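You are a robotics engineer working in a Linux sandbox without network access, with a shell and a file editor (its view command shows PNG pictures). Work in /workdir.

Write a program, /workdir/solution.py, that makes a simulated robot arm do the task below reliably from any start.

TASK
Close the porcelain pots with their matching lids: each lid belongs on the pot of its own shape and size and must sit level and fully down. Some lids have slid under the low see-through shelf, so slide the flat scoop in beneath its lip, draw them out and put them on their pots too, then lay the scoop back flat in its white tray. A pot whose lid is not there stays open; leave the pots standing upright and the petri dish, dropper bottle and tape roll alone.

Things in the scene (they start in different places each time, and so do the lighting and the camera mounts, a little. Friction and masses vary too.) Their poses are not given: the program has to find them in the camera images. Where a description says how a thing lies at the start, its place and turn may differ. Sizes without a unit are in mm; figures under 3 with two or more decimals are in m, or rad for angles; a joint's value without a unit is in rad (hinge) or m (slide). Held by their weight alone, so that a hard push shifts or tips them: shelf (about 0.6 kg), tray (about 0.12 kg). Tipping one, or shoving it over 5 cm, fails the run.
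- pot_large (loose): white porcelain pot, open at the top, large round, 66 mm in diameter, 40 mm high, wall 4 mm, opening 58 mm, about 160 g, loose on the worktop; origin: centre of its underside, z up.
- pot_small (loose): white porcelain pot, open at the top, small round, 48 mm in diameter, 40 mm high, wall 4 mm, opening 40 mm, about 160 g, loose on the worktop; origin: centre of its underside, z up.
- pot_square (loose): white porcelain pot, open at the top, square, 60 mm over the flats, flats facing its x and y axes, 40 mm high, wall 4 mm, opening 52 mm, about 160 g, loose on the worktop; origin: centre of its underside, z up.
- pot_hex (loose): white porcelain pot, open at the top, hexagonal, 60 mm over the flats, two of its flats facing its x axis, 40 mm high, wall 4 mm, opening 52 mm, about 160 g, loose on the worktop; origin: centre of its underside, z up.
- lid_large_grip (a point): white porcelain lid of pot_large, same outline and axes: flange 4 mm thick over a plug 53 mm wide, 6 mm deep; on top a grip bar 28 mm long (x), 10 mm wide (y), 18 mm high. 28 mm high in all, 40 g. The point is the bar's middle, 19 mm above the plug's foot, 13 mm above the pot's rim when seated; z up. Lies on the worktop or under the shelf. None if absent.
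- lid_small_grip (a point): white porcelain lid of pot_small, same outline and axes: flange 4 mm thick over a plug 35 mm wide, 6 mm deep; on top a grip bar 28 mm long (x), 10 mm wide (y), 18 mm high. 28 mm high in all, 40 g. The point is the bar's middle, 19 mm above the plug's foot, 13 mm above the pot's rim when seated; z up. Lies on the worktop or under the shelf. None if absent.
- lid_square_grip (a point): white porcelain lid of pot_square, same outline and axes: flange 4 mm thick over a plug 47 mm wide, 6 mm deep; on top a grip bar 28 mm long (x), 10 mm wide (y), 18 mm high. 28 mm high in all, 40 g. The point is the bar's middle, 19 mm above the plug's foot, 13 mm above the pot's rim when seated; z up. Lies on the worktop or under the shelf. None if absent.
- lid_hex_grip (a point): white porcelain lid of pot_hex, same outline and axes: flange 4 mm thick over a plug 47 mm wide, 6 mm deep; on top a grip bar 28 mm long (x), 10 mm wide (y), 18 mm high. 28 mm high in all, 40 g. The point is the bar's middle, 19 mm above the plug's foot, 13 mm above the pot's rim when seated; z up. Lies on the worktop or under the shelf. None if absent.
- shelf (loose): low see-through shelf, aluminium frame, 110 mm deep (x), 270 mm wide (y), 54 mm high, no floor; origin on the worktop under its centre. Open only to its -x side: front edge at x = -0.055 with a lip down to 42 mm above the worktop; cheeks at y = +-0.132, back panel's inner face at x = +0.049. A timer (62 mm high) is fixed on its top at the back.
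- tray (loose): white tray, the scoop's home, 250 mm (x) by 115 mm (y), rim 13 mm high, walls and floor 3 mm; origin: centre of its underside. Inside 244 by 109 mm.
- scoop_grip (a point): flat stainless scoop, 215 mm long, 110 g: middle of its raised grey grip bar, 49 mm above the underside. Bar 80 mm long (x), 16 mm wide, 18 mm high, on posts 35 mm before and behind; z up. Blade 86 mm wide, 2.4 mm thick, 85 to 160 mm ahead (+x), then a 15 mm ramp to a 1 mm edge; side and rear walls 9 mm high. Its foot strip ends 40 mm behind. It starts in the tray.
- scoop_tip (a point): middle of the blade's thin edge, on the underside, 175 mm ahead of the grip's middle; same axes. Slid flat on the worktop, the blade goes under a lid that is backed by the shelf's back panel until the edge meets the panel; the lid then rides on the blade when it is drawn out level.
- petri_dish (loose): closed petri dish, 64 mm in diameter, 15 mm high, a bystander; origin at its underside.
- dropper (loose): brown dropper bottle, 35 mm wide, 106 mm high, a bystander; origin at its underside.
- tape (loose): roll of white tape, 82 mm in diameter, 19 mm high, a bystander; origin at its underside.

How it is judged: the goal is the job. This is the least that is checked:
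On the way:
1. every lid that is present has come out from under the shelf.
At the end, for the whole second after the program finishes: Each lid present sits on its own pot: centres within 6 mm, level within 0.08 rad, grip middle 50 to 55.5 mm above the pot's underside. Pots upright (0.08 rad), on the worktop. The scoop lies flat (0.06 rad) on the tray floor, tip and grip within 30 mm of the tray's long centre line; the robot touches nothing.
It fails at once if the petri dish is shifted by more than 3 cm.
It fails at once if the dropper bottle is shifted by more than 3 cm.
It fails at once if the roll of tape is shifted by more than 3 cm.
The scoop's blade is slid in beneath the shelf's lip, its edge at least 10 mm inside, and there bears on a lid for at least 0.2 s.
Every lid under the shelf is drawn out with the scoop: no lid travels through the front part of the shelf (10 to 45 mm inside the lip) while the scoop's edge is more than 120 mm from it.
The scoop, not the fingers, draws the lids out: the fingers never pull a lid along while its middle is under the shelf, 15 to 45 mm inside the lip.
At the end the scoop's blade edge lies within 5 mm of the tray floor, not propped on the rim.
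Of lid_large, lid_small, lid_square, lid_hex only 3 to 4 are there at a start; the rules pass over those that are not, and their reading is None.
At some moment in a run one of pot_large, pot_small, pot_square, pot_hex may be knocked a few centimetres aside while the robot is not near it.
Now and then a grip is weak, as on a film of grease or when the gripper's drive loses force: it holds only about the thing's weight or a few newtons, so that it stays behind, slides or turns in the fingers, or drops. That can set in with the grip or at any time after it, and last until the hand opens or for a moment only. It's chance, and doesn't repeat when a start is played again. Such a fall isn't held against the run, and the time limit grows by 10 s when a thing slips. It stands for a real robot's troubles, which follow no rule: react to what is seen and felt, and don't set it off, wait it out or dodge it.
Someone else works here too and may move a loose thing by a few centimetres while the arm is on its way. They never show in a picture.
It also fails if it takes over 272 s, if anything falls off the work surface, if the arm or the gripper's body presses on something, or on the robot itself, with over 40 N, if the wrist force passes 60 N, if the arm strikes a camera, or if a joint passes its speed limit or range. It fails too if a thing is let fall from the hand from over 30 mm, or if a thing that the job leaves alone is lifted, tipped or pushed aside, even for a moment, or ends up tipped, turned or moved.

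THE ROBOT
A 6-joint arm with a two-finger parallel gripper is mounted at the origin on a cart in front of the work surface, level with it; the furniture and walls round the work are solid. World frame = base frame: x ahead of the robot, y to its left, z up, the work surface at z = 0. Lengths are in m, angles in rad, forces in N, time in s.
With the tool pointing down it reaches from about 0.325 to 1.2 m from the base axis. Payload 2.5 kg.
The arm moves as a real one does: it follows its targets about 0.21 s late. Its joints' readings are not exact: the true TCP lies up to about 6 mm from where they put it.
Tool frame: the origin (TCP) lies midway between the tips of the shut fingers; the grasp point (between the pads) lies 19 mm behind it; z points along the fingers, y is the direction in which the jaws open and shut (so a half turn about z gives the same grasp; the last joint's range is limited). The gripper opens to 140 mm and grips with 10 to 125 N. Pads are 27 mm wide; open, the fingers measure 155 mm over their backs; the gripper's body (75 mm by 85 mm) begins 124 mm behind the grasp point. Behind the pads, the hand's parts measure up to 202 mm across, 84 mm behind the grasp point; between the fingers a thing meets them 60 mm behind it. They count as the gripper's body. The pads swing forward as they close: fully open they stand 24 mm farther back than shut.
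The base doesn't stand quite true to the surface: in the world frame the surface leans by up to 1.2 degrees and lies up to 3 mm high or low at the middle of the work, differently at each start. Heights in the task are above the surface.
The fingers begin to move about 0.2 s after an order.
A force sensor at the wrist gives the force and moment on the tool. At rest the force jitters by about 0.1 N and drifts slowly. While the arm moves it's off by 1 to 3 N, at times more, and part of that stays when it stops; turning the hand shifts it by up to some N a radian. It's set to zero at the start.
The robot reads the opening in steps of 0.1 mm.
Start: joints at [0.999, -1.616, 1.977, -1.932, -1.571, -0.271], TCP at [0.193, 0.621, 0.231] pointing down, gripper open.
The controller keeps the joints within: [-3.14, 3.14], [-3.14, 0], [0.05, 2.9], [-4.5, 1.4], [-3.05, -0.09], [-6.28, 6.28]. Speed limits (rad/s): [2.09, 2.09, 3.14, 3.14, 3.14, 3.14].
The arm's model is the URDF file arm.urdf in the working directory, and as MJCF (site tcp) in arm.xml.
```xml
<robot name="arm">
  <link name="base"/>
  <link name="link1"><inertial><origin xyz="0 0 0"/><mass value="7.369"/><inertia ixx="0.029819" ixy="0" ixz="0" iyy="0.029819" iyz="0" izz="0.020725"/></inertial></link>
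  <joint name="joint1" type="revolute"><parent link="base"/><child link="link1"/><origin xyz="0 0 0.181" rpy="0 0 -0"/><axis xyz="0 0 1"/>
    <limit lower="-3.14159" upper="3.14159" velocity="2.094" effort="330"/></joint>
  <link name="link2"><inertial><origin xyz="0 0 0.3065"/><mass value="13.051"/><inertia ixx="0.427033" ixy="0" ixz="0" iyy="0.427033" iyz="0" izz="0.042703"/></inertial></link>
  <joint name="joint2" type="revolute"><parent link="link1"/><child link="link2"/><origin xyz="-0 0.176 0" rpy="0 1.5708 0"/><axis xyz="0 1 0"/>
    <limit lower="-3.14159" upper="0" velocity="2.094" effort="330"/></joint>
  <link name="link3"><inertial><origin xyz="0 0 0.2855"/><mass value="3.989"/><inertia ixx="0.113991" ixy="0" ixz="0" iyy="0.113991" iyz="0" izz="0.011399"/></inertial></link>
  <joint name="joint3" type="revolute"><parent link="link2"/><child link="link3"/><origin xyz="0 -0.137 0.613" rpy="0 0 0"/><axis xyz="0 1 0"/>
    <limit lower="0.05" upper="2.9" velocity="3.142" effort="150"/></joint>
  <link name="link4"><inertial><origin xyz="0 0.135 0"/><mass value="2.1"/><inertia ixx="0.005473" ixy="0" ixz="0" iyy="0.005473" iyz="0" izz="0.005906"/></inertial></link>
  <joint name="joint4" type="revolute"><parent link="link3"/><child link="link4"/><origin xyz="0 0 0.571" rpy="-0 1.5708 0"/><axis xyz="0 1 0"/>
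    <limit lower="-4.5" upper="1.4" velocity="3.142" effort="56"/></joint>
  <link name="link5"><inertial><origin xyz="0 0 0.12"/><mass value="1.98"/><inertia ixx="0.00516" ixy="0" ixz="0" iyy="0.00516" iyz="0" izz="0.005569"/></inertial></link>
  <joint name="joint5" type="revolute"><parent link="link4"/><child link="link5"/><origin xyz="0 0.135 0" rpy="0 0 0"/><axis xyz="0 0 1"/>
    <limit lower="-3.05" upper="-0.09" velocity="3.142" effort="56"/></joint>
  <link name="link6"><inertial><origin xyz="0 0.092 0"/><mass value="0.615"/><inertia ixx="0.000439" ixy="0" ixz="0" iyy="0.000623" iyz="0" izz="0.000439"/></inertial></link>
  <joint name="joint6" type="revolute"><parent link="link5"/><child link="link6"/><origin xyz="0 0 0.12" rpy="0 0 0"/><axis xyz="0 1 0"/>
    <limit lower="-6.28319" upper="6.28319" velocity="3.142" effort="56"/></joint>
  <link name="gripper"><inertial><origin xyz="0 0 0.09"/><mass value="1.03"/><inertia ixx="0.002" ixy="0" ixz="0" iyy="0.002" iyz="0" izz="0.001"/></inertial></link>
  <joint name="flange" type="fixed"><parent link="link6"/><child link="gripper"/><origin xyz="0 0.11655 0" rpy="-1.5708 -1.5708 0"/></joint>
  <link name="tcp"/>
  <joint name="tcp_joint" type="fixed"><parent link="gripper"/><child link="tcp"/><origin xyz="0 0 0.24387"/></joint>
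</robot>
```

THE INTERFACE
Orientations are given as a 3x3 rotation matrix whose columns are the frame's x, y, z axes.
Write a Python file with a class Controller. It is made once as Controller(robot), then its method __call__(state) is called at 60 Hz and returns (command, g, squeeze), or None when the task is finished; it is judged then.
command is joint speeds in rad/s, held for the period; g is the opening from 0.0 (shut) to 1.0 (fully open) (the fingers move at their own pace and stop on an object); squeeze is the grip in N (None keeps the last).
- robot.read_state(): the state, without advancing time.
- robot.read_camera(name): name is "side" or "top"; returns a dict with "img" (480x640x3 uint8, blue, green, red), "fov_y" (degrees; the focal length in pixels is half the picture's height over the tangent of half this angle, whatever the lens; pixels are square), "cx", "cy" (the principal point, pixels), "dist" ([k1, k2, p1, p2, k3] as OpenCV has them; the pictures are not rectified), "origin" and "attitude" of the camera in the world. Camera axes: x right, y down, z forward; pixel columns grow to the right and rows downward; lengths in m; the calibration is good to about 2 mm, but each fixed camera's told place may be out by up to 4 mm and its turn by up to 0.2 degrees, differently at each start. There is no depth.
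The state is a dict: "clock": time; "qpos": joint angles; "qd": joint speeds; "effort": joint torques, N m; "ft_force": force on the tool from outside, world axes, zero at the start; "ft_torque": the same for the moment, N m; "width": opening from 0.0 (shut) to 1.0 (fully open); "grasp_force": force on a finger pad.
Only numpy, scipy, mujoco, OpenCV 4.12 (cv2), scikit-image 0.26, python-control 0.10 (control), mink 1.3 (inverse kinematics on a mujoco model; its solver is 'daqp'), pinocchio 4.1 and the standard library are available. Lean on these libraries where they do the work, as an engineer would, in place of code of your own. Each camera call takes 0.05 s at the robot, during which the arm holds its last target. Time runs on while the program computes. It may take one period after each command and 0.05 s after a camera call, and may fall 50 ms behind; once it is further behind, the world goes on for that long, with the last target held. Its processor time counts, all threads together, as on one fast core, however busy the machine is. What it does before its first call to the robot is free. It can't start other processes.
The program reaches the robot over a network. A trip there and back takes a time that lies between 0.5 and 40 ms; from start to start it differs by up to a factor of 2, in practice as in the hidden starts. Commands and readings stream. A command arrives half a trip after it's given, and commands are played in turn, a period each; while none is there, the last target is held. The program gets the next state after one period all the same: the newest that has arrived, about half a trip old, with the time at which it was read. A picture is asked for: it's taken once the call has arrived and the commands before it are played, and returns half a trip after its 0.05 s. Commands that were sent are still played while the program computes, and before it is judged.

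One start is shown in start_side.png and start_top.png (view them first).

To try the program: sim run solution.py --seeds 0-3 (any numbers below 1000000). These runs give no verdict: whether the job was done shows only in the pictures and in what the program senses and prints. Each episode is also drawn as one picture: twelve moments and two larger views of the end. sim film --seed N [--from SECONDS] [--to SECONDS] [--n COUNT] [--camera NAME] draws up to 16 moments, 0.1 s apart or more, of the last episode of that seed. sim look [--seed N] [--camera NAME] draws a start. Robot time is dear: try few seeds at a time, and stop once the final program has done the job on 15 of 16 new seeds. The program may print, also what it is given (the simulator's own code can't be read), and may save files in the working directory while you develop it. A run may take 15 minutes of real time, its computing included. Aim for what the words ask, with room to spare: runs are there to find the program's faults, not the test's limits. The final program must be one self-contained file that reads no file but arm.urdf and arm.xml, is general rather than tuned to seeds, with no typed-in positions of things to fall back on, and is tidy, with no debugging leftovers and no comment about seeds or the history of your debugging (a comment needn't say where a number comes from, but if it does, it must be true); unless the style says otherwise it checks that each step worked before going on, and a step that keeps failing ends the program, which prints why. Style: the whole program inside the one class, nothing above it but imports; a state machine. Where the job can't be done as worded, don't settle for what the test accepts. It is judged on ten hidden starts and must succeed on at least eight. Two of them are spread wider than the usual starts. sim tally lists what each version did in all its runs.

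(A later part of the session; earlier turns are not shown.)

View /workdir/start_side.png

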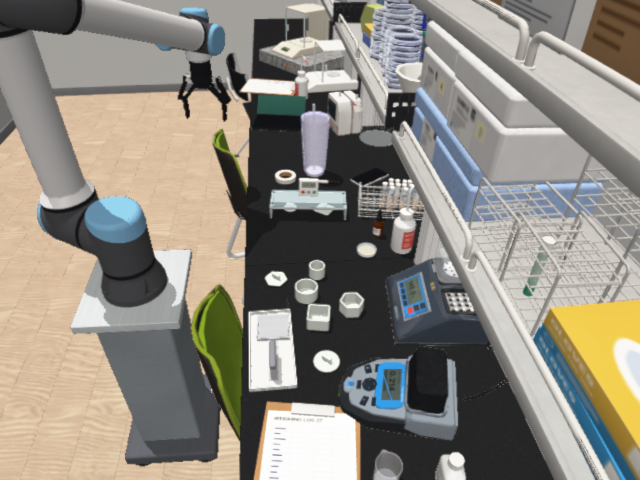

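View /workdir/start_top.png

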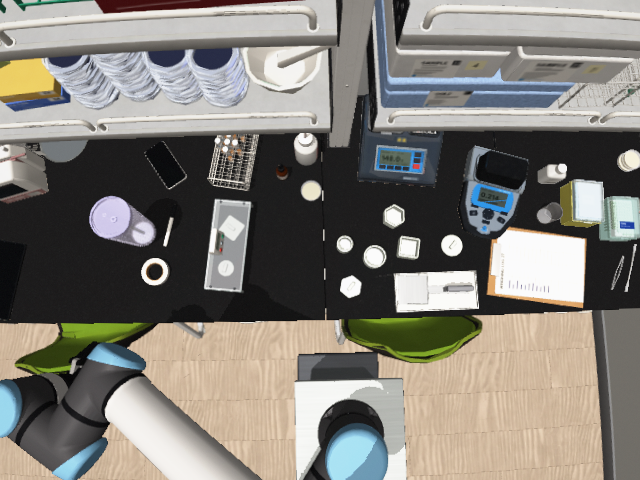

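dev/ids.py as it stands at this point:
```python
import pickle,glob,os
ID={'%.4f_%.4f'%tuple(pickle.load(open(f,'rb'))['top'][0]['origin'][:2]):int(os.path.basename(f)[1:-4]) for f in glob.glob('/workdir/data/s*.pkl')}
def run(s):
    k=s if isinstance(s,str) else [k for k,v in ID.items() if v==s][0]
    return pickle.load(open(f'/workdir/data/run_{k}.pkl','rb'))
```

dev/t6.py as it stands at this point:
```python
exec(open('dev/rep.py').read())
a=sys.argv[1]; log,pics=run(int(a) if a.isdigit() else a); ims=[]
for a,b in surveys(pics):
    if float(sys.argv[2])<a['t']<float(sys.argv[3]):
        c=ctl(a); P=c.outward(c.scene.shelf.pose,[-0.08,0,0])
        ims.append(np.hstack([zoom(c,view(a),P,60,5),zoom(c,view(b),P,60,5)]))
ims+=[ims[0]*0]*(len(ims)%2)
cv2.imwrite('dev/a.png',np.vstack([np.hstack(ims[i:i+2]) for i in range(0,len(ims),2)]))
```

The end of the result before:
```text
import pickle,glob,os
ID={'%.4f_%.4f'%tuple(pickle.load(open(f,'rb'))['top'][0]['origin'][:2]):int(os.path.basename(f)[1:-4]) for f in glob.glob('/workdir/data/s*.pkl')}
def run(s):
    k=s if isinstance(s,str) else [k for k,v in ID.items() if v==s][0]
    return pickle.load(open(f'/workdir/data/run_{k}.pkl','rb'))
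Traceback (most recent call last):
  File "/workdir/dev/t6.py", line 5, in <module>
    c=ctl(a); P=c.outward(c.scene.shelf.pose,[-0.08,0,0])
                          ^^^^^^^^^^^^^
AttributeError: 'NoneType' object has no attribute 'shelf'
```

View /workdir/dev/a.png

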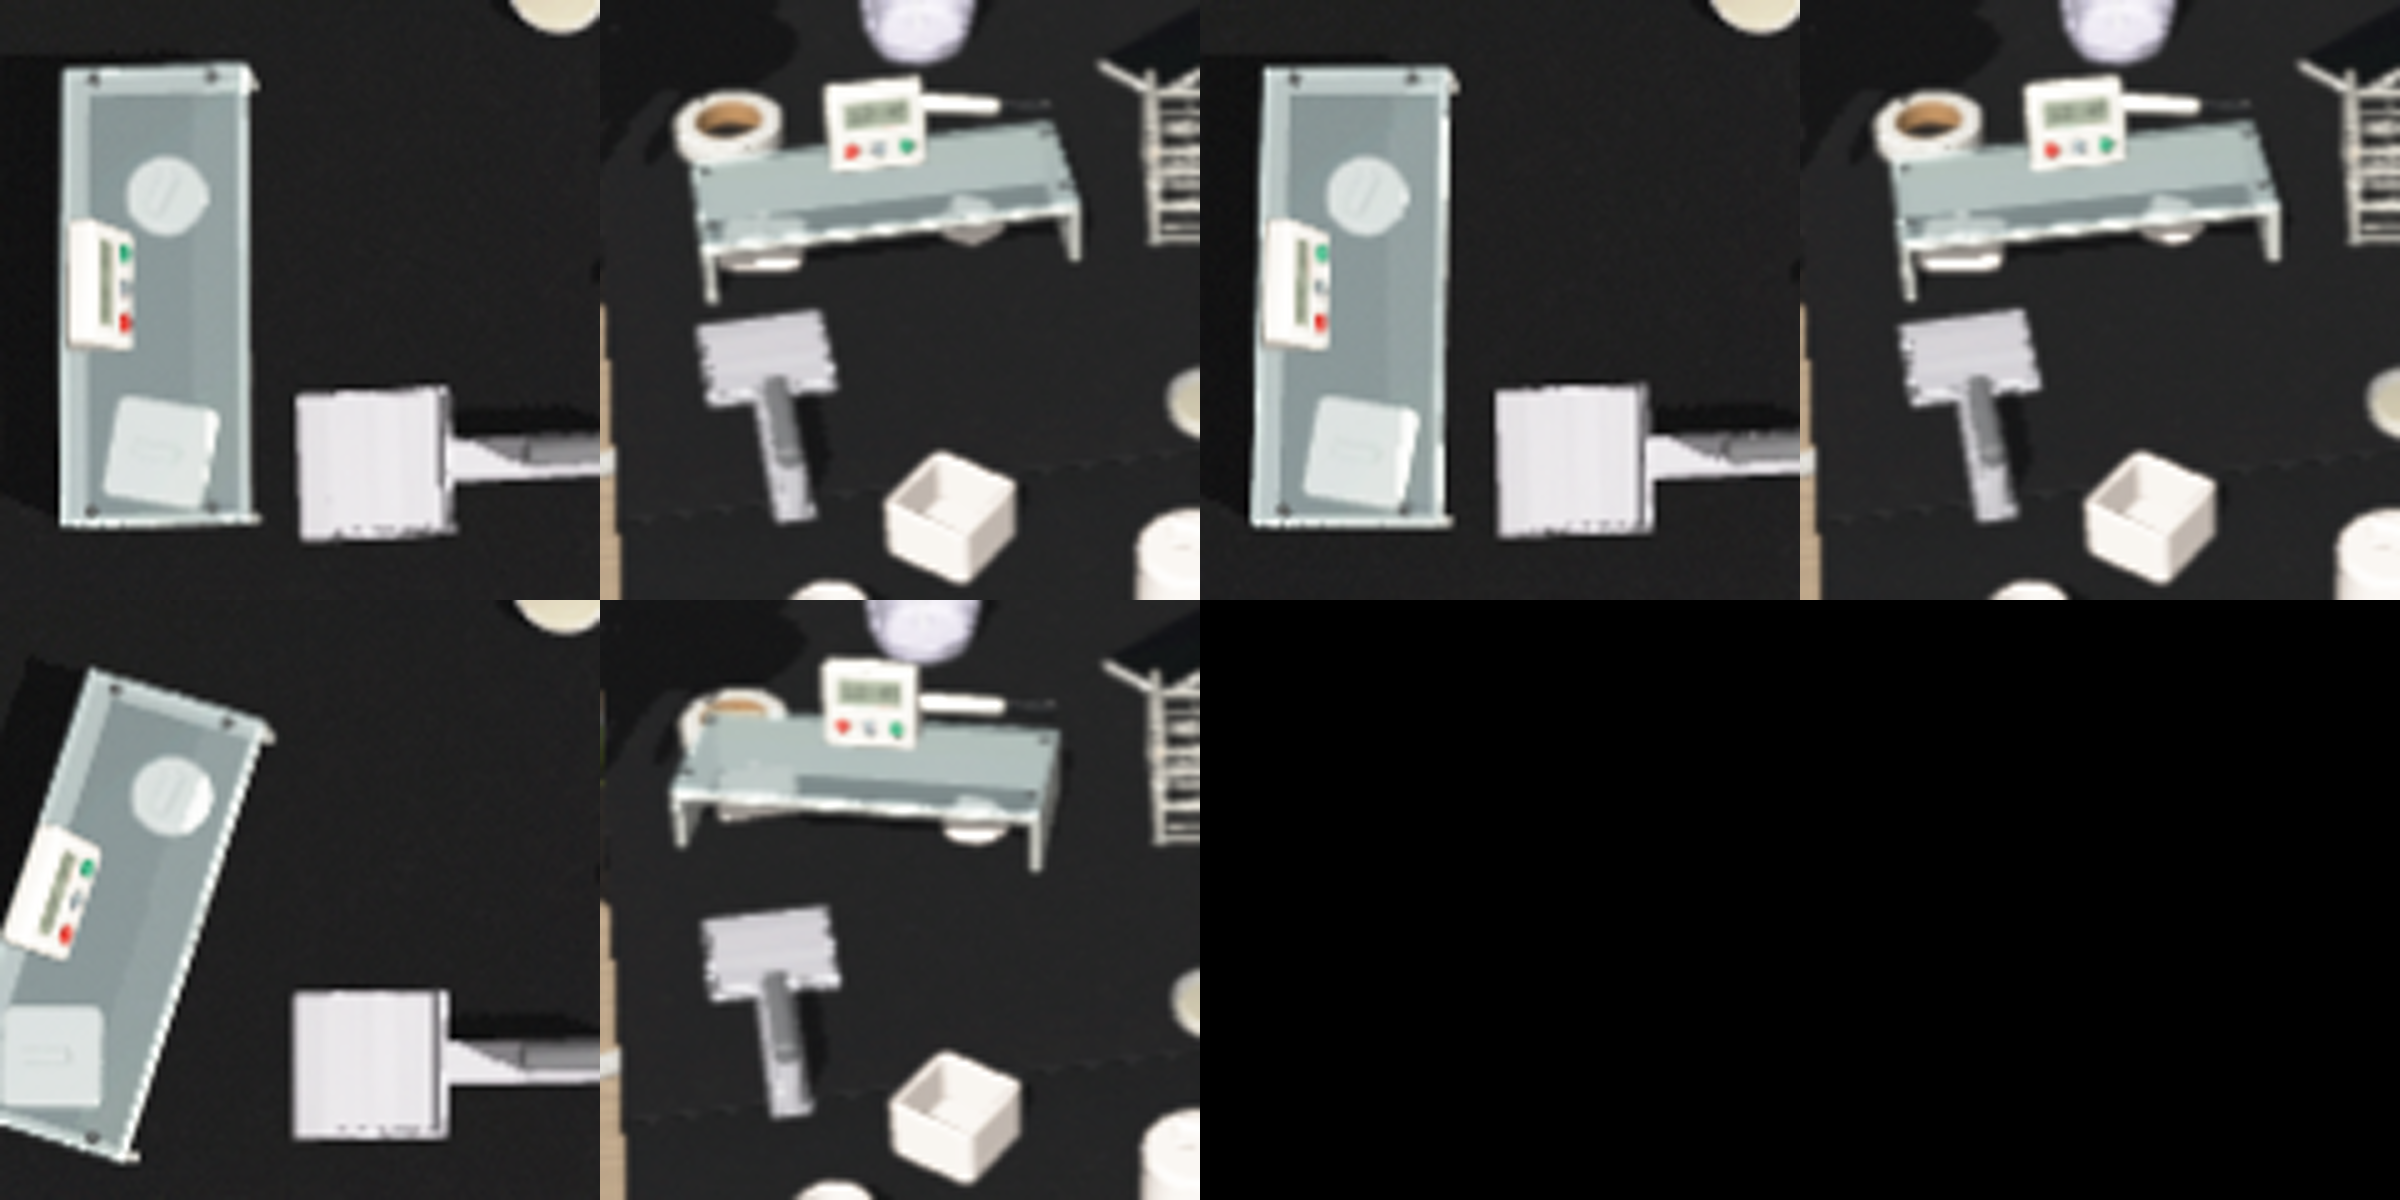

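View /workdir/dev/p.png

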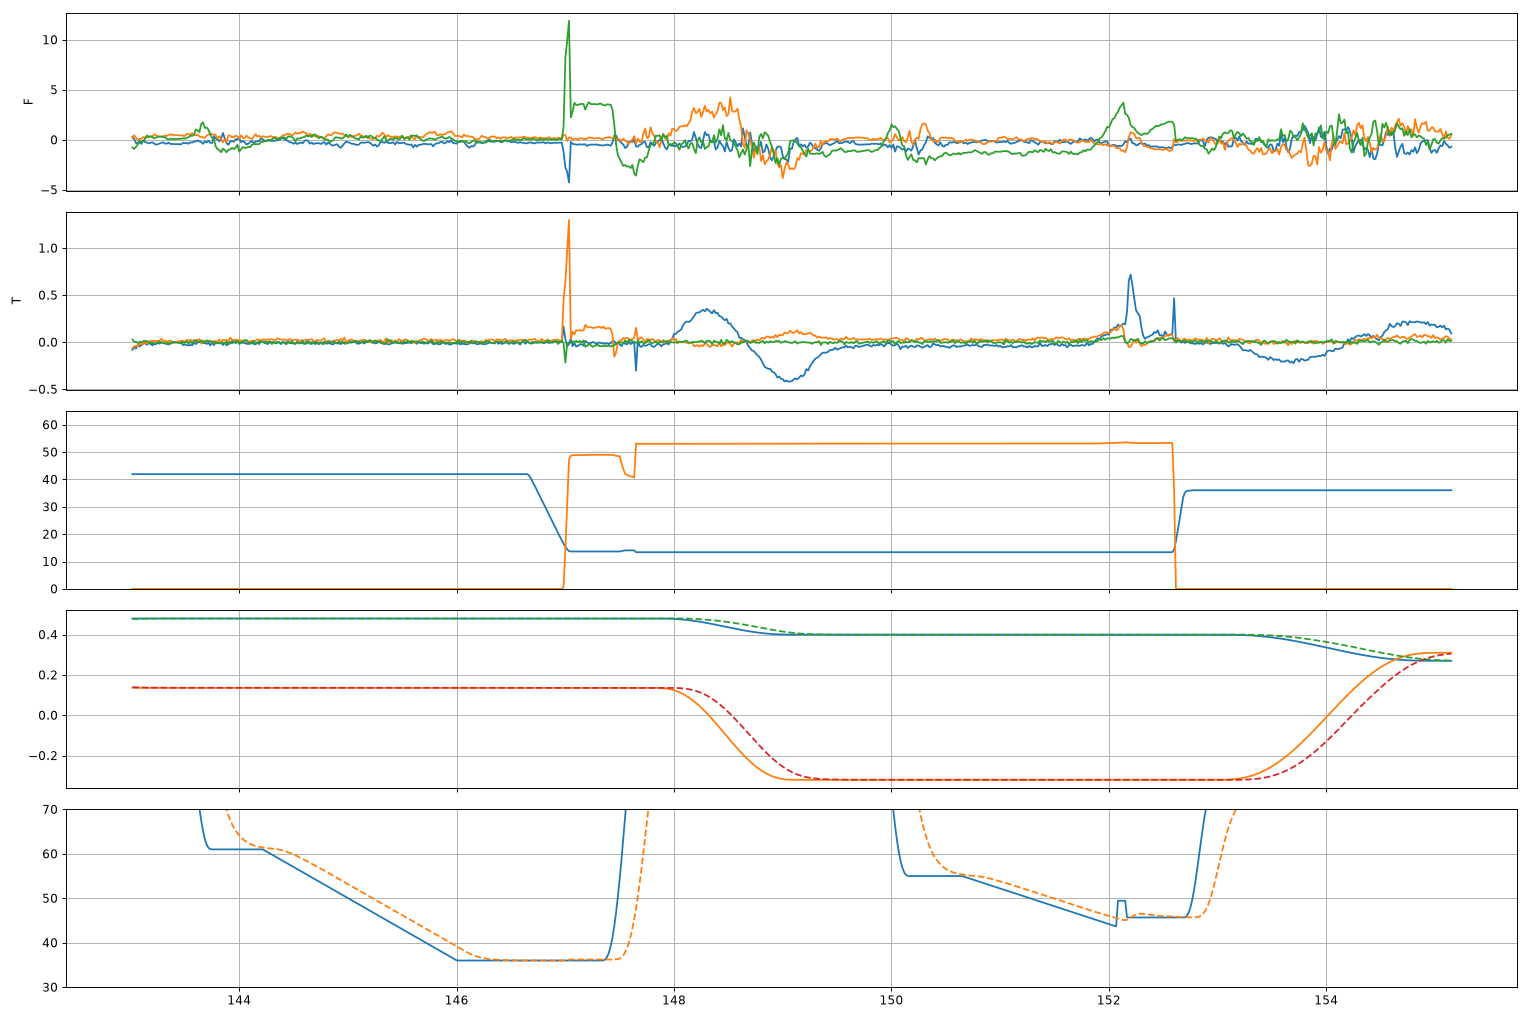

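```bash
cd /workdir && grep -h "upsets" logs/*.txt | sed 's/.*upsets/upsets/' ; cat > dev/t9.py <<'E'
exec(open('dev/rep.py').read())
log,pics=run(20); L=np.array(log)
np.set_printoptions(precision=1,suppress=True,linewidth=200)
for p in pics:
    if p['t']>60 and p['things']:
        c=ctl(p); sh=c.scene.shelf.pose
        print(round(p['t'],1),p['who'],'shelf',sh*[1e3,1e3,1e3,57.3],[(t.shape,c.inward(sh,t.pose[:2])*1e3,round(np.degrees(t.pose[3]-sh[3]))) for t in c.scene.things if t.kind in('lid','scoop')])
        if 84<p['t']<90: SH=sh; C=c
for r in L[(L[:,0]>91)&(L[:,0]<98)][::12]:
    hand=r[9:14]
    for s in (1,-1):
        tip=C.outward(np.r_[r[14:17],hand[3]],[[s*0.155,-0.043],[s*.155,.043]])
        q=C.inward(SH,tip)*1e3
        if q[0,0]>-150: print(round(r[0],1),q.ravel(),np.degrees(C.wrap(hand[3]-SH[3],np.pi)).round(1),(r[4:7]*100).round(0))
E
python dev/t9.py
```

```text
upsets: ['pot_small knocked at 15.1 s']
upsets: ['lid_square was moved 26 mm at 3.6 s']
upsets: ['lid_square was moved 18 mm at 3.8 s', 'pot_hex knocked at 36.9 s']
upsets: ['lid_square was moved 34 mm at 3.5 s']
64.7 check_unmoved shelf [534.7 334.9   0.   90.4] [('small', array([  0.6, -64.7]), -90), ('square', array([ 3.9, 90.7]), -11)]
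69.9 survey shelf [534.7 334.9   0.   90.4] [('small', array([  0.6, -64.7]), -90), ('square', array([ 3.9, 90.7]), -11), (None, array([-252. ,   96.7]), -360)]
69.9 survey shelf [534.7 334.9   0.   90.4] [('small', array([  0.6, -64.7]), -90), ('square', array([ 3.9, 90.7]), -11), (None, array([-252. ,   96.7]), -360)]
72.7 check_unmoved shelf [534.7 334.9   0.   90.3] [(None, array([-253.6,   98.1]), -359), ('small', array([  0.7, -64.7]), -90), ('square', array([ 3.9, 90.7]), -11)]
83.7 survey shelf [534.7 334.9   0.   90.3] [('small', array([  0.7, -64.7]), -90), ('square', array([ 3.9, 90.7]), -11), (None, array([-252. ,   96.7]), -360)]
83.7 survey shelf [534.7 334.9   0.   90.3] [('small', array([  0.7, -64.7]), -90), ('square', array([ 3.9, 90.7]), -11), (None, array([-252. ,   96.7]), -360)]
86.5 check_unmoved shelf [533.9 336.8   0.   89.2] [(None, array([-257. ,   90.6]), -358), ('small', array([ -0. , -65.5]), -89), ('square', array([ 0.2, 89.8]), -100)]
103.0 survey shelf [533.9 336.8   0.   89.2] [('small', array([ -0. , -65.5]), -89), ('square', array([ 0.2, 89.8]), -100), (None, array([-252. ,   95.8]), -360)]
103.0 survey shelf [533.9 336.8   0.   89.2] [('small', array([ -0. , -65.5]), -89), ('square', array([ 0.2, 89.8]), -100), (None, array([-252. ,   95.8]), -360)]
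104.3 survey shelf [524.1 366.2   0.   72.2] [(None, array([-294.6,    0.3]), -343), ('small', array([ -6.4, -81. ]), -72)]
104.3 survey shelf [524.1 366.2   0.   72.2] [(None, array([-294.6,    0.3]), -343), ('small', array([ -6.4, -81. ]), -72)]
104.3 survey shelf [524.  366.2   0.   72.2] [(None, array([-294.4,    0.3]), -343), ('small', array([ -6.4, -81. ]), -72)]
104.3 survey shelf [524.  366.2   0.   72.2] [(None, array([-294.4,    0.3]), -343), ('small', array([ -6.4, -81. ]), -72)]
91.0 [-77.4 138.5 -77.4  52.5] -0.0 [-1.  3.  8.]
91.2 [-77.  138.9 -77.   52.9] -0.0 [-0. -0.  8.]
91.4 [-77.  138.9 -77.   52.9] -0.0 [0. 1. 8.]
91.6 [-77.  138.9 -77.   52.9] -0.0 [-2.  2.  7.]
91.8 [-77.  138.9 -77.   52.9] -0.0 [-0.  1.  7.]
92.0 [-77.  138.9 -77.   52.9] -0.0 [-0. -0.  7.]
92.2 [-77.  138.9 -77.   52.9] -0.0 [-1.  2.  9.]
92.4 [-77. 139. -77.  53.] -0.0 [ 8.  1. 11.]
92.6 [-77.  138.9 -77.   52.9] -0.0 [-1.  2.  9.]
92.8 [-75.2 138.9 -75.2  52.9] -0.0 [ 5. -0.  8.]
93.0 [-69.5 138.8 -69.5  52.8] -0.0 [10. -2.  6.]
93.2 [-62.7 138.8 -62.7  52.8] -0.0 [10. -4.  8.]
93.4 [-55.7 138.8 -55.7  52.8] -0.0 [12. -3.  8.]
93.6 [-48.8 138.8 -48.8  52.8] -0.0 [-17.   2.  12.]
93.8 [-41.8 138.7 -41.8  52.7] -0.0 [-17.   2.  12.]
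94.0 [-34.8 138.7 -34.8  52.7] -0.0 [-17.   2.  12.]
94.2 [-27.8 138.7 -27.8  52.7] -0.0 [-15.   3.  13.]
94.4 [-21.3 138.7 -21.3  52.7] -0.0 [-16.  -0.  14.]
94.6 [-16.4 138.7 -16.4  52.7] -0.0 [-17.  -0.  12.]
94.8 [-11.9 138.7 -11.9  52.7] -0.0 [-19.   1.  13.]
95.0 [ -7.4 138.7  -7.4  52.7] -0.0 [-18.   3.  11.]
95.2 [ -3.  138.7  -3.   52.7] -0.0 [-16.   0.  13.]
95.4 [  1.4 138.7   1.4  52.7] -0.0 [-17.   2.  13.]
95.6 [  5.8 138.7   5.8  52.7] -0.0 [-17.   1.  12.]
95.8 [ 10.2 138.6  10.2  52.6] -0.0 [ -7. -36.  -4.]
96.0 [ 14.6 138.6  14.6  52.6] -0.0 [ -6. -35.  -4.]
96.2 [ 19.  138.6  19.   52.6] -0.0 [ -7. -34.  -3.]
96.4 [ 23.4 138.6  23.4  52.6] -0.0 [ -7. -37.  -1.]
96.6 [ 27.8 138.6  27.8  52.6] -0.0 [ -8. -37.  -3.]
96.8 [ 32.2 138.6  32.2  52.6] -0.0 [-11. -40.  -4.]
97.0 [ 36.6 138.6  36.6  52.6] -0.0 [-10. -40.  -4.]
97.2 [ 41.  138.6  41.   52.6] -0.0 [ -9. -40.  -5.]
97.4 [ 45.4 138.6  45.4  52.6] -0.0 [ -9. -42.  -6.]
97.6 [ 48.2 138.6  48.2  52.6] -0.0 [-13. -38.  -3.]
97.8 [ 48.9 138.6  48.9  52.6] -0.0 [-15. -36.  -3.]
```

```bash
cd /workdir && grep -h "slid" logs/*.txt; cat > dev/t10.py <<'E'
exec(open('dev/rep.py').read())
import matplotlib; matplotlib.use('Agg'); import matplotlib.pyplot as plt, re
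seeds=eval(sys.argv[1]); f,ax=plt.subplots(4,4,figsize=(20,13)); ax=ax.ravel(); n=0
for s in seeds:
    log,pics=run(s); L=np.array(log)
    for line in open(f'logs/{s}.txt'):
        if 'slid ' in line and n<16:
            t=float(re.search(r'\[ *([\d.]+) s',line)[1]); M=L[(L[:,0]>t-6)&(L[:,0]<t+.5)]
            M=M[np.abs(M[:,13])>0.0199]
            d=M[-1,9:11]-M[0,9:11]; d/=np.linalg.norm(d); x=(M[:,14:16]-M[0,14:16])@d*1e3
            k=np.ones(4)/4; T=M[:,4:6]-M[2:10,4:6].mean(0); F=M[:,1:4]-M[2:10,1:4].mean(0)
            side=np.array([-d[1],d[0]])
            ax[n].plot(x,np.convolve((T@side+0.31)/0.4,k,'same'),x,np.convolve(-T@d/.4,k,'same'),x,np.convolve(F[:,2]/2,k,'same'),x,np.convolve(-F[:,:2]@d,k,'same'));ax[n].set_title(f'{s} {t}');ax[n].grid();ax[n].set_ylim(-1.5,2.5);n+=1
plt.tight_layout();plt.savefig('dev/p.png',dpi=80)
E
python dev/t10.py "[12,20,25,31,38,4,5,6,3]"; cat > dev/t11.py <<'E'
exec(open('dev/t1.py').read().split("def one")[0])
def one(s):
    c,top,side=load(s); sc=c.scene
    return [(l.shape,*(c.inward(sc.shelf.pose,l.pose[:2])*1e3).round().tolist()) for l in sc.hidden], sc.scoop.pose, sc.tray.pose,(np.array([0.122,0.0545])-np.abs(c.inward(sc.tray.pose,c.outward(sc.scoop.pose, np.vstack([o for o,_ in sc.scoop.model.solids])))).max(0))*1e3
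from multiprocessing import Pool
R=Pool(4).map(one,range(72))
A=np.array([l[1:] for r in R for l in r[0]]); print(np.percentile(A[:,0],[0,10,50,90,100]),np.percentile(np.abs(A[:,1]),[0,10,50,90,100])); print([len(r[0]) for r in R]); print(np.percentile([r[3] for r in R],[0,5,25,50,100],axis=0))
E
OMP_NUM_THREADS=1 python dev/t11.py
```

View /workdir/dev/p.png

```text
    [  84.2 s] slid 126/126 blocked 0.0 lift 2.6->2.9 drag 0.55 max 0.78
    [ 120.1 s] slid 144/144 blocked 0.0 lift 2.9->2.9 drag 0.56 max 0.81
    [  79.6 s] slid 30/126 blocked 0.0 lift 2.7->2.7 drag 0.54 max 0.78
    [  97.4 s] slid 126/126 blocked 0.6 lift 2.9->3.0 drag 0.98 max 1.34
    [  99.7 s] slid 126/126 blocked 0.0 lift 2.9->2.9 drag 0.47 max 0.83
    [  82.7 s] slid 149/149 blocked 0.0 lift 2.7->2.7 drag 0.54 max 0.80
    [  67.4 s] slid 137/137 blocked 0.0 lift 2.7->2.8 drag 0.53 max 0.83
    [ 106.6 s] slid 222/222 blocked 0.0 lift 3.1->3.1 drag 0.58 max 0.81
[-57.   1.   6.  11.  14.] [33. 55. 62. 68. 70.]
[2, 2, 2, 2, 2, 1, 2, 2, 2, 1, 1, 1, 2, 2, 2, 1, 2, 2, 2, 2, 2, 1, 2, 1, 1, 1, 2, 2, 2, 1, 2, 1, 1, 1, 2, 2, 2, 2, 2, 2, 1, 2, 2, 1, 2, 2, 2, 2, 2, 1, 2, 1, 2, 2, 1, 1, 0, 2, 2, 2, 1, 2, 2, 2, 2, 1, 1, 2, 2, 1, 2, 2]
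[[ 5.45238616 -4.99987498]
 [ 6.44850607  0.8718868 ]
 [ 8.39352979  4.71425816]
 [10.50305503  6.69761832]
 [14.00259688 11.01254547]]
Traceback (most recent call last):
  File "/workdir/dev/t10.py", line 6, in <module>
    for line in open(f'logs/{s}.txt'):
                ~~~~^^^^^^^^^^^^^^^^^
FileNotFoundError: [Errno 2] No such file or directory: 'logs/4.txt'
```

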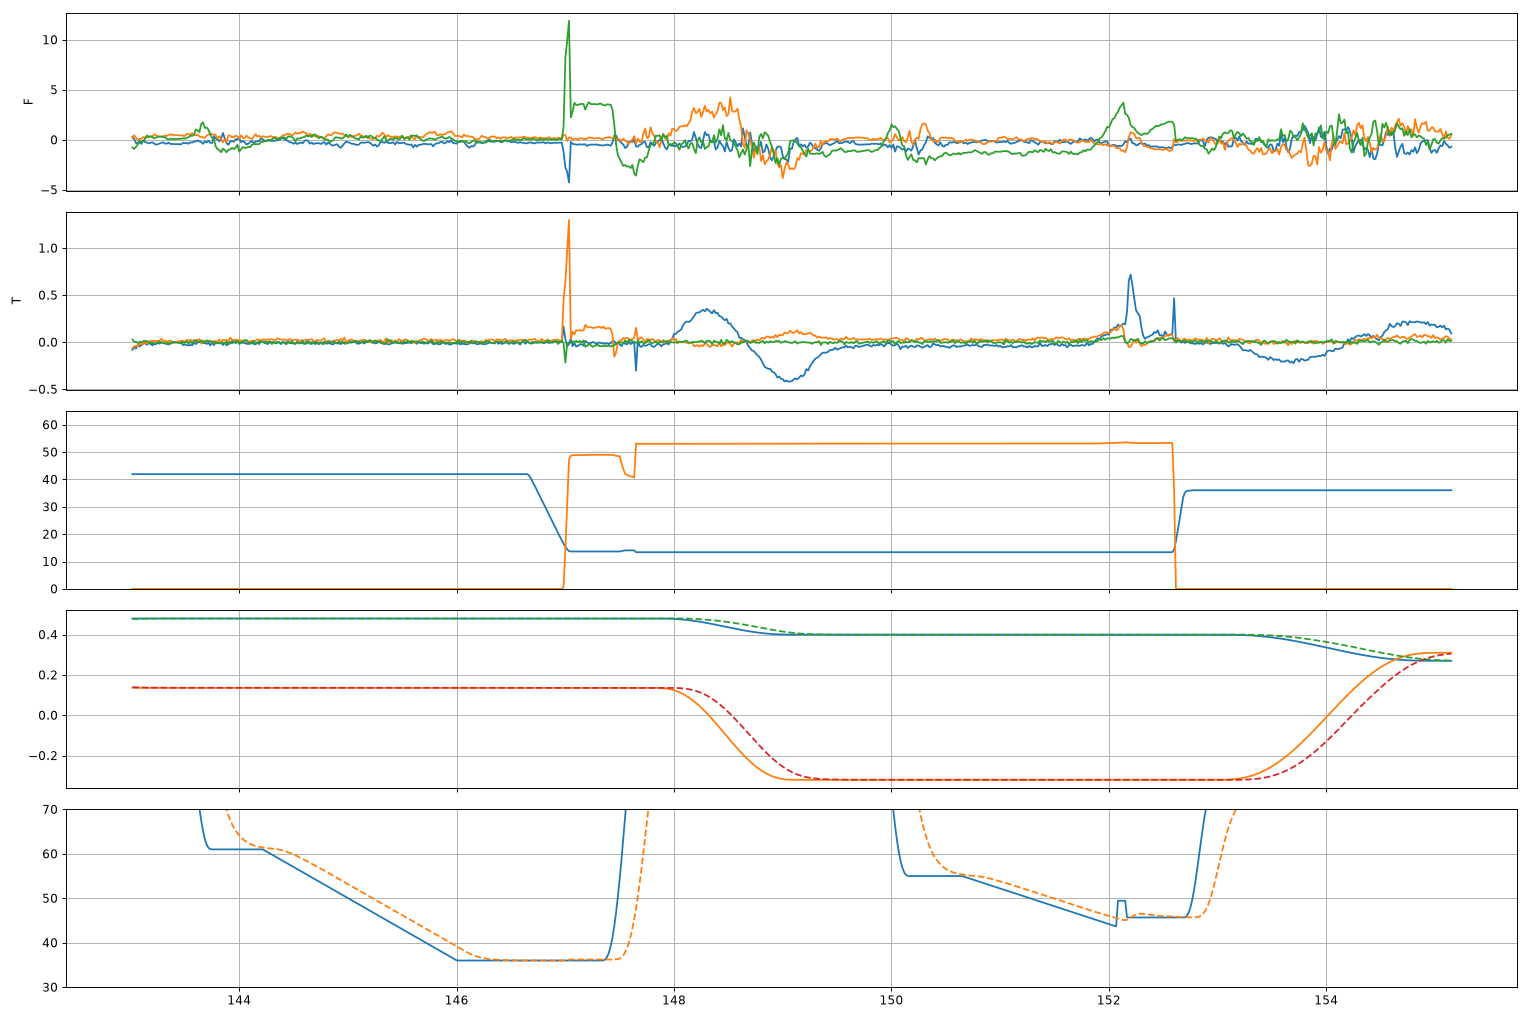

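```bash
cd /workdir && sed -i 's/subplots(4,4,figsize=(20,13))/subplots(2,4,figsize=(20,9))/; s/n<16/n<8/' dev/t10.py && python dev/t10.py "[12,20,25,31,38]"
```

View /workdir/dev/p.png

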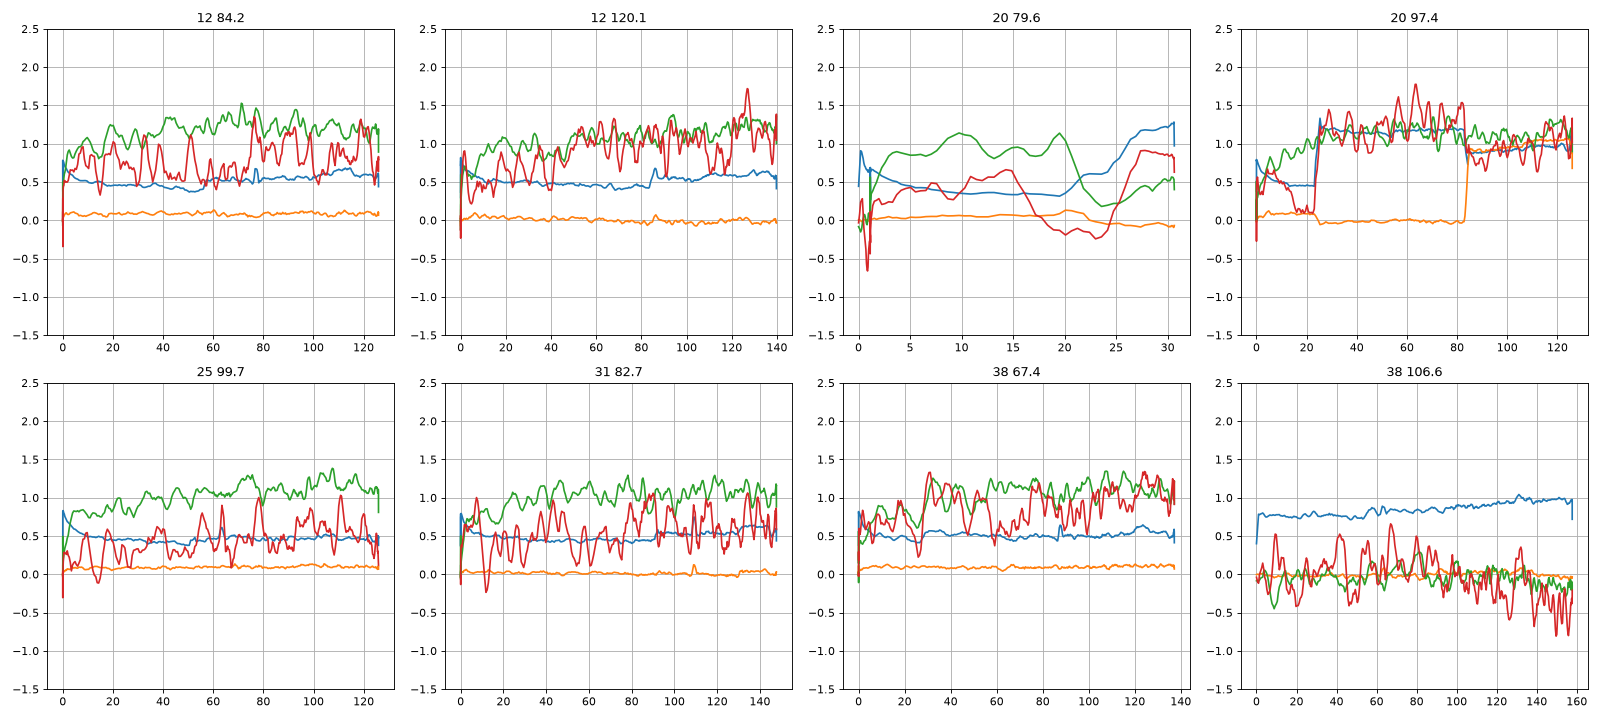

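```bash
cd /workdir && cat > dev/t12.py <<'E'
exec(open('dev/t1.py').read().split("def one")[0])
def one(s):
    c,top,side=load(s); sc=c.scene
    m=(np.array([0.122,0.0545])-np.abs(c.inward(sc.tray.pose,c.outward(sc.scoop.pose, np.vstack([o for o,_ in sc.scoop.model.solids])))).max(0))*1e3
    if m[1]>1.5: return None
    ims=[]
    for v in (top,side):
        P=sc.tray.pose[:3]; u,w=np.rint(c.project(v,P)).astype(int); r=55;k=5
        im=cv2.resize(np.pad(v.colour,((60,60),(60,60),(0,0)))[w-r+60:w+r+60,u-r+60:u+r+60],None,fx=k,fy=k,interpolation=cv2.INTER_CUBIC)
        for t,col in((sc.tray,(0,0,255)),(sc.scoop,(0,160,0))):
            for o,hh in t.model.solids:
                uv=(c.project(v,c.outward(t.pose,np.c_[o,np.full(len(o),hh)]))-[u-r,w-r]+.5)*k-.5
                cv2.polylines(im,[np.rint(uv).astype(np.int32)],True,col,1)
        ims.append(im)
    print(s,m,sc.scoop.score,sc.tray.pose)
    return np.vstack(ims)
from multiprocessing import Pool
R=[r for r in Pool(4).map(one,range(72)) if r is not None]
cv2.imwrite('dev/a.png',np.hstack(R[:4]))
E
OMP_NUM_THREADS=1 python dev/t12.py
```

View /workdir/dev/a.png

```text
15 [13.42193354  0.31663738] (0.92, [1288, 1289]) [ 0.4028913  -0.25659012  0.         -1.59526714]
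20 [ 7.12727233 -4.99987498] (0.9, [1629, 1593]) [ 0.41379707 -0.29665879  0.         -1.51308724]
13 [6.4731098  0.31104308] (0.95, [1775, 1780]) [ 0.39527155 -0.23316231  0.          1.5063724 ]
62 [10.1483046   1.32618178] (0.95, [1276, 1270]) [ 0.43511296 -0.22659915  0.         -1.52416496]
65 [9.10958925 0.219778  ] (0.94, [1894, 1894]) [ 0.40362832 -0.21236901  0.          1.51199415]
```

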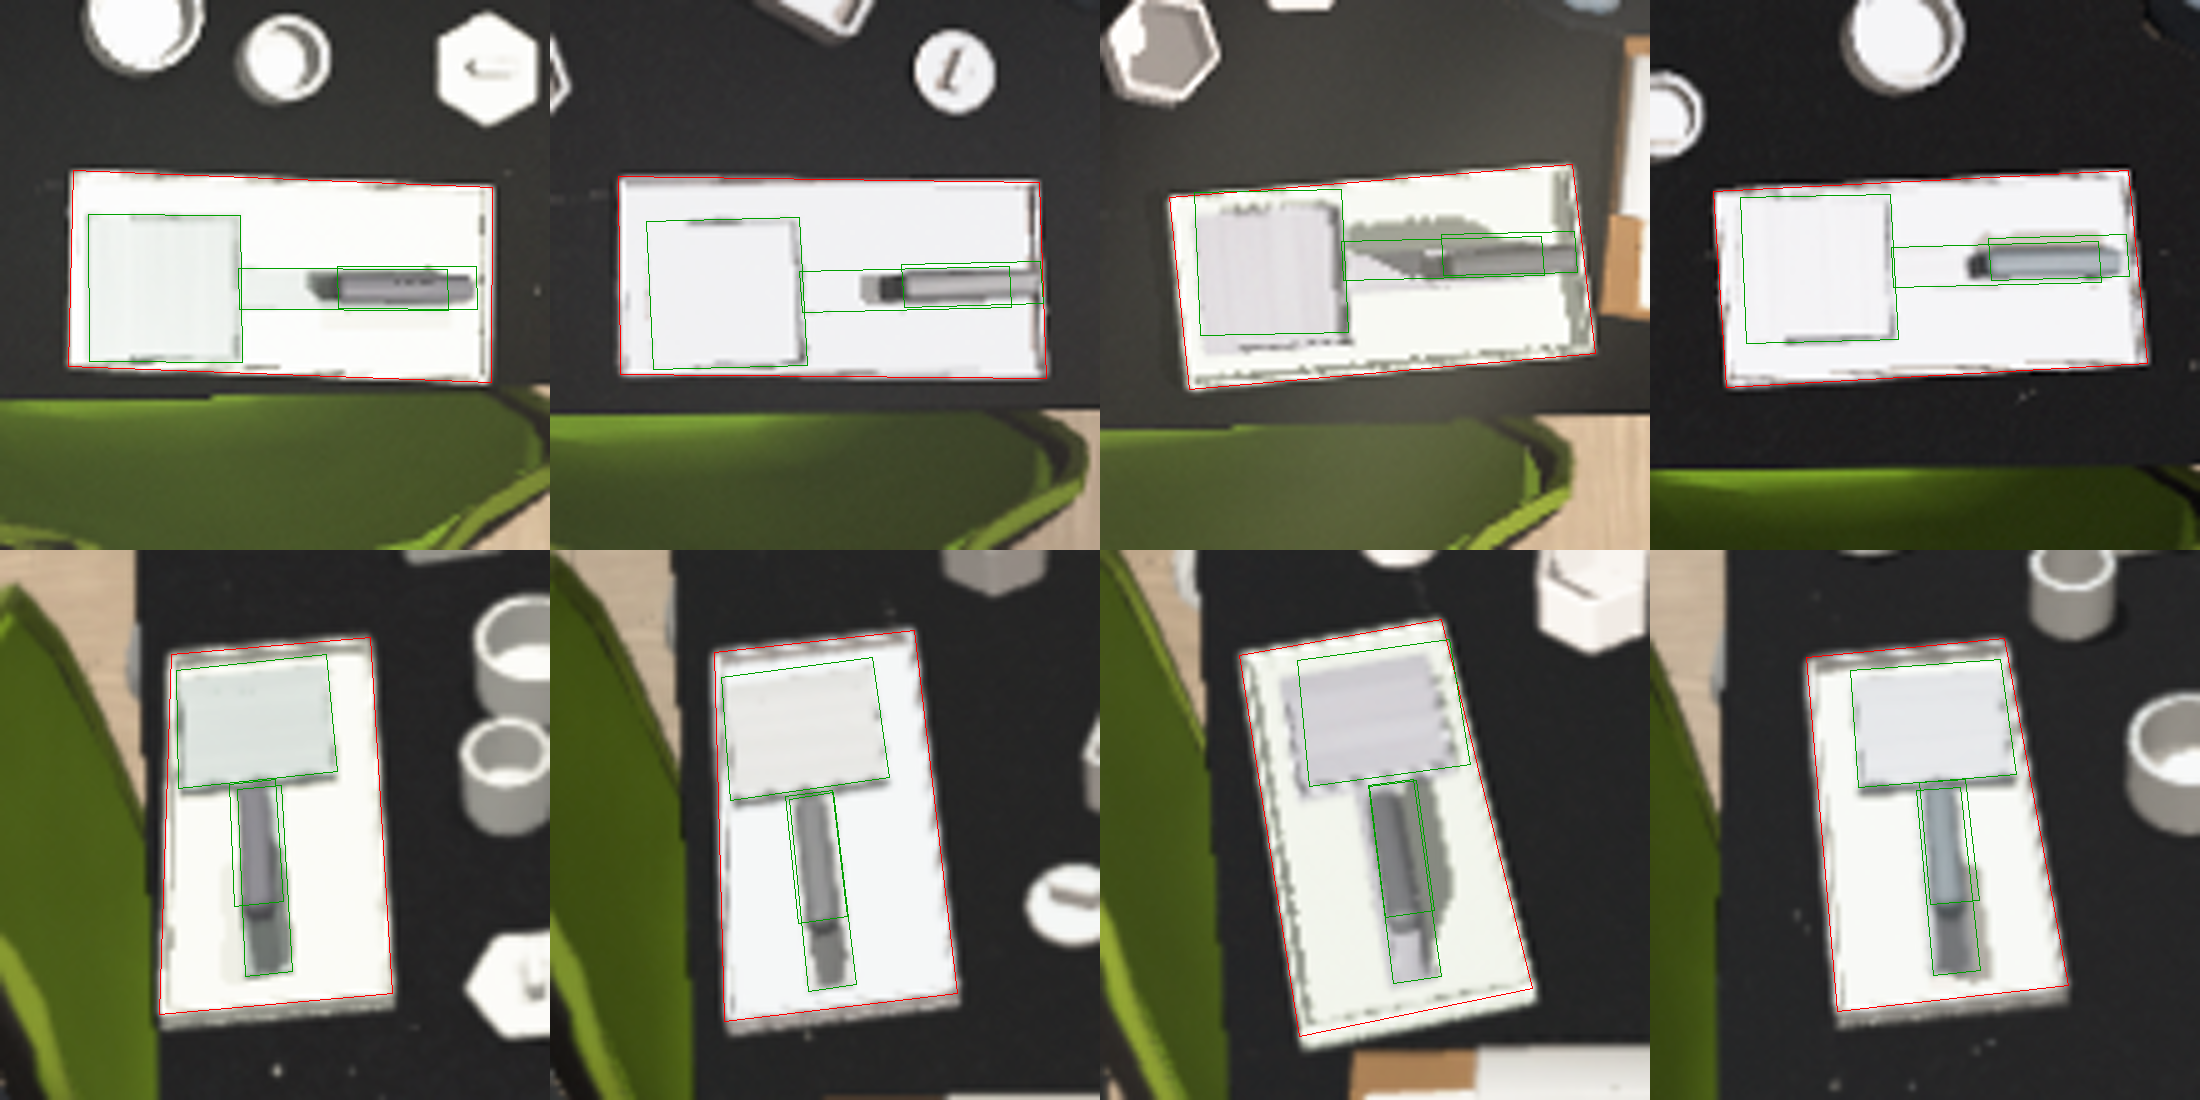

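```bash
cd /workdir && cat > dev/t13.py <<'E'
import pickle,glob,sys,numpy as np
sys.path.insert(0,'dev'); from ids import *
from scipy import ndimage
for f in sorted(glob.glob('data/run_*.pkl')):
    if len(sys.argv)>1 and f[9:-4] in ID: continue
    L=np.array(pickle.load(open(f,'rb'))[0]); lab,n=ndimage.label(ndimage.binary_closing((L[:,8]>1)&(L[:,7]>5),iterations=5)); o=[]
    for i in range(1,n+1):
        M=L[lab==i]
        if len(M)>60:
            ref=M[18,8]; G=M[18:-12,8]; o.append(f'{M[0,0]:.0f}s {ref:.0f}:{G.min()/ref:.2f}-{G.max()/ref:.2f}')
    print(ID.get(f[9:-4],f[9:-4]),' | '.join(o))
E
python dev/t13.py
cat > dev/t14.py <<'E'
exec(open('dev/rep.py').read())
log,pics=run(20); a,b=[x for x in surveys(pics) if x[0]['t']>102][0]
c=ctl(a); top,side=view(a),view(b); c.lid_count=4
sc=SimpleNamespace(); sc.shelf,sc.tray=c.find_shelf_and_tray(top); sc.scoop=c.find_scoop([top,side],sc)
for p in c.candidates(top,sc):
    print((c.inward(sc.shelf.pose,p[:2])*1e3).round(),[(t.kind,t.shape,round(t.score,2),t.under) for t in c.guesses(top,p,sc)])
z=.01; plan=c.plan_view(top,z); shelf=c.silhouette(top,[sc.shelf],z); glass=np.percentile(plan[shelf],25)
P=np.where(shelf, plan > glass + 0.25 * (250 - glass), c.bright(top, z))
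cv2.imwrite('dev/a.png',cv2.resize(np.hstack([plan,P*255])[:, np.r_[370:520,920:1070]].astype(np.uint8),None,fx=4,fy=4,interpolation=0))
E
python dev/t14.py
```

View /workdir/dev/a.png

```text
31 28s 16:0.99-1.03 | 44s 16:0.99-1.05 | 61s 49:0.99-1.03 | 75s 49:0.99-1.03 | 96s 16:0.99-1.05 | 112s 49:0.99-1.03
12 29s 16:0.99-1.06 | 46s 16:0.99-1.03 | 63s 49:0.99-1.03 | 77s 49:0.99-1.03 | 96s 16:0.99-1.03 | 112s 49:0.99-1.03 | 132s 16:0.99-1.04 | 147s 49:0.83-1.09
38 29s 16:0.99-1.05 | 45s 49:0.99-1.03 | 60s 49:0.99-1.02 | 80s 16:0.99-1.03 | 96s 49:0.99-1.02 | 121s 16:0.99-1.04 | 136s 49:0.99-1.02
3 30s 16:0.99-1.04 | 46s 16:0.99-1.03 | 69s 49:0.99-1.03 | 83s 49:0.99-1.02 | 105s 16:0.99-1.04 | 121s 16:0.99-1.10 | 135s 16:0.99-1.06 | 150s 16:0.99-1.09 | 163s 16:0.99-1.06
5 30s 16:0.99-1.04 | 47s 16:0.99-1.03 | 63s 49:0.99-1.02 | 80s 49:0.99-1.02 | 94s 49:0.99-1.02 | 113s 16:0.99-1.05 | 128s 49:0.99-1.02
2 29s 16:0.99-1.04 | 45s 49:0.99-1.03 | 60s 49:0.99-1.02 | 81s 16:0.99-1.04 | 97s 49:0.99-1.02 | 118s 16:0.99-1.04 | 134s 49:0.99-1.02
20 30s 16:0.99-1.05 | 45s 16:0.99-1.04 | 62s 49:1.00-1.03 | 76s 49:0.20-1.16 | 90s 49:0.99-1.02
0 28s 16:0.99-1.04 | 43s 16:0.99-1.03
25 30s 16:0.99-1.04 | 46s 16:0.99-1.04 | 63s 49:0.40-1.00 | 78s 49:0.99-1.02 | 93s 49:0.99-1.02 | 111s 16:0.99-1.04 | 127s 49:0.99-1.02
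6 30s 16:0.99-1.04 | 46s 16:0.18-1.49 | 59s 16:0.99-1.04 | 74s 49:0.99-1.02 | 89s 49:0.99-1.02 | 108s 16:0.99-1.04 | 124s 49:0.99-1.02 | 145s 16:0.99-1.03 | 161s 49:0.99-1.02
56 29s 16:0.99-1.03 | 45s 16:0.99-1.01 | 61s 16:0.99-1.04
4 30s 16:0.99-1.03 | 46s 49:0.99-1.03 | 61s 49:0.99-1.02 | 80s 16:0.99-1.04 | 96s 49:0.99-1.02 | 110s 49:0.99-1.02 | 131s 16:0.99-1.04 | 145s 49:0.99-1.02
1 28s 16:0.99-1.05 | 43s 16:0.99-1.04 | 60s 49:0.24-1.16 | 73s 49:0.99-1.03 | 88s 49:0.99-1.02 | 109s 16:0.99-1.04 | 125s 49:0.99-1.02
[-380. -284.] [('pot', 'large', np.float32(0.88), False), ('capped', 'large', np.float32(0.88), False), ('capped', 'hex', np.float32(0.81), False), ('pot', 'hex', np.float32(0.8), False)]
[ 34. 102.] []
[-344. -125.] [('pot', 'square', np.float32(0.85), False)]
[-196. -279.] [('petri', None, np.float32(0.94), False), ('lid', 'large', np.float32(0.91), np.False_), ('lid', 'hex', np.float32(0.89), np.False_), ('pot', 'hex', np.float32(0.88), False)]
[-499. -192.] [('capped', 'hex', np.float32(0.91), False), ('pot', 'hex', np.float32(0.9), False), ('pot', 'large', np.float32(0.82), False), ('capped', 'large', np.float32(0.81), False)]
[-702. -364.] []
[-792. -368.] []
[-457.  -69.] [('pot', 'small', np.float32(0.94), False), ('capped', 'small', np.float32(0.75), False)]
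[ -6. -81.] [('lid', 'small', np.float32(0.93), np.True_)]
[-687. -433.] []
[45. -9.] []
```

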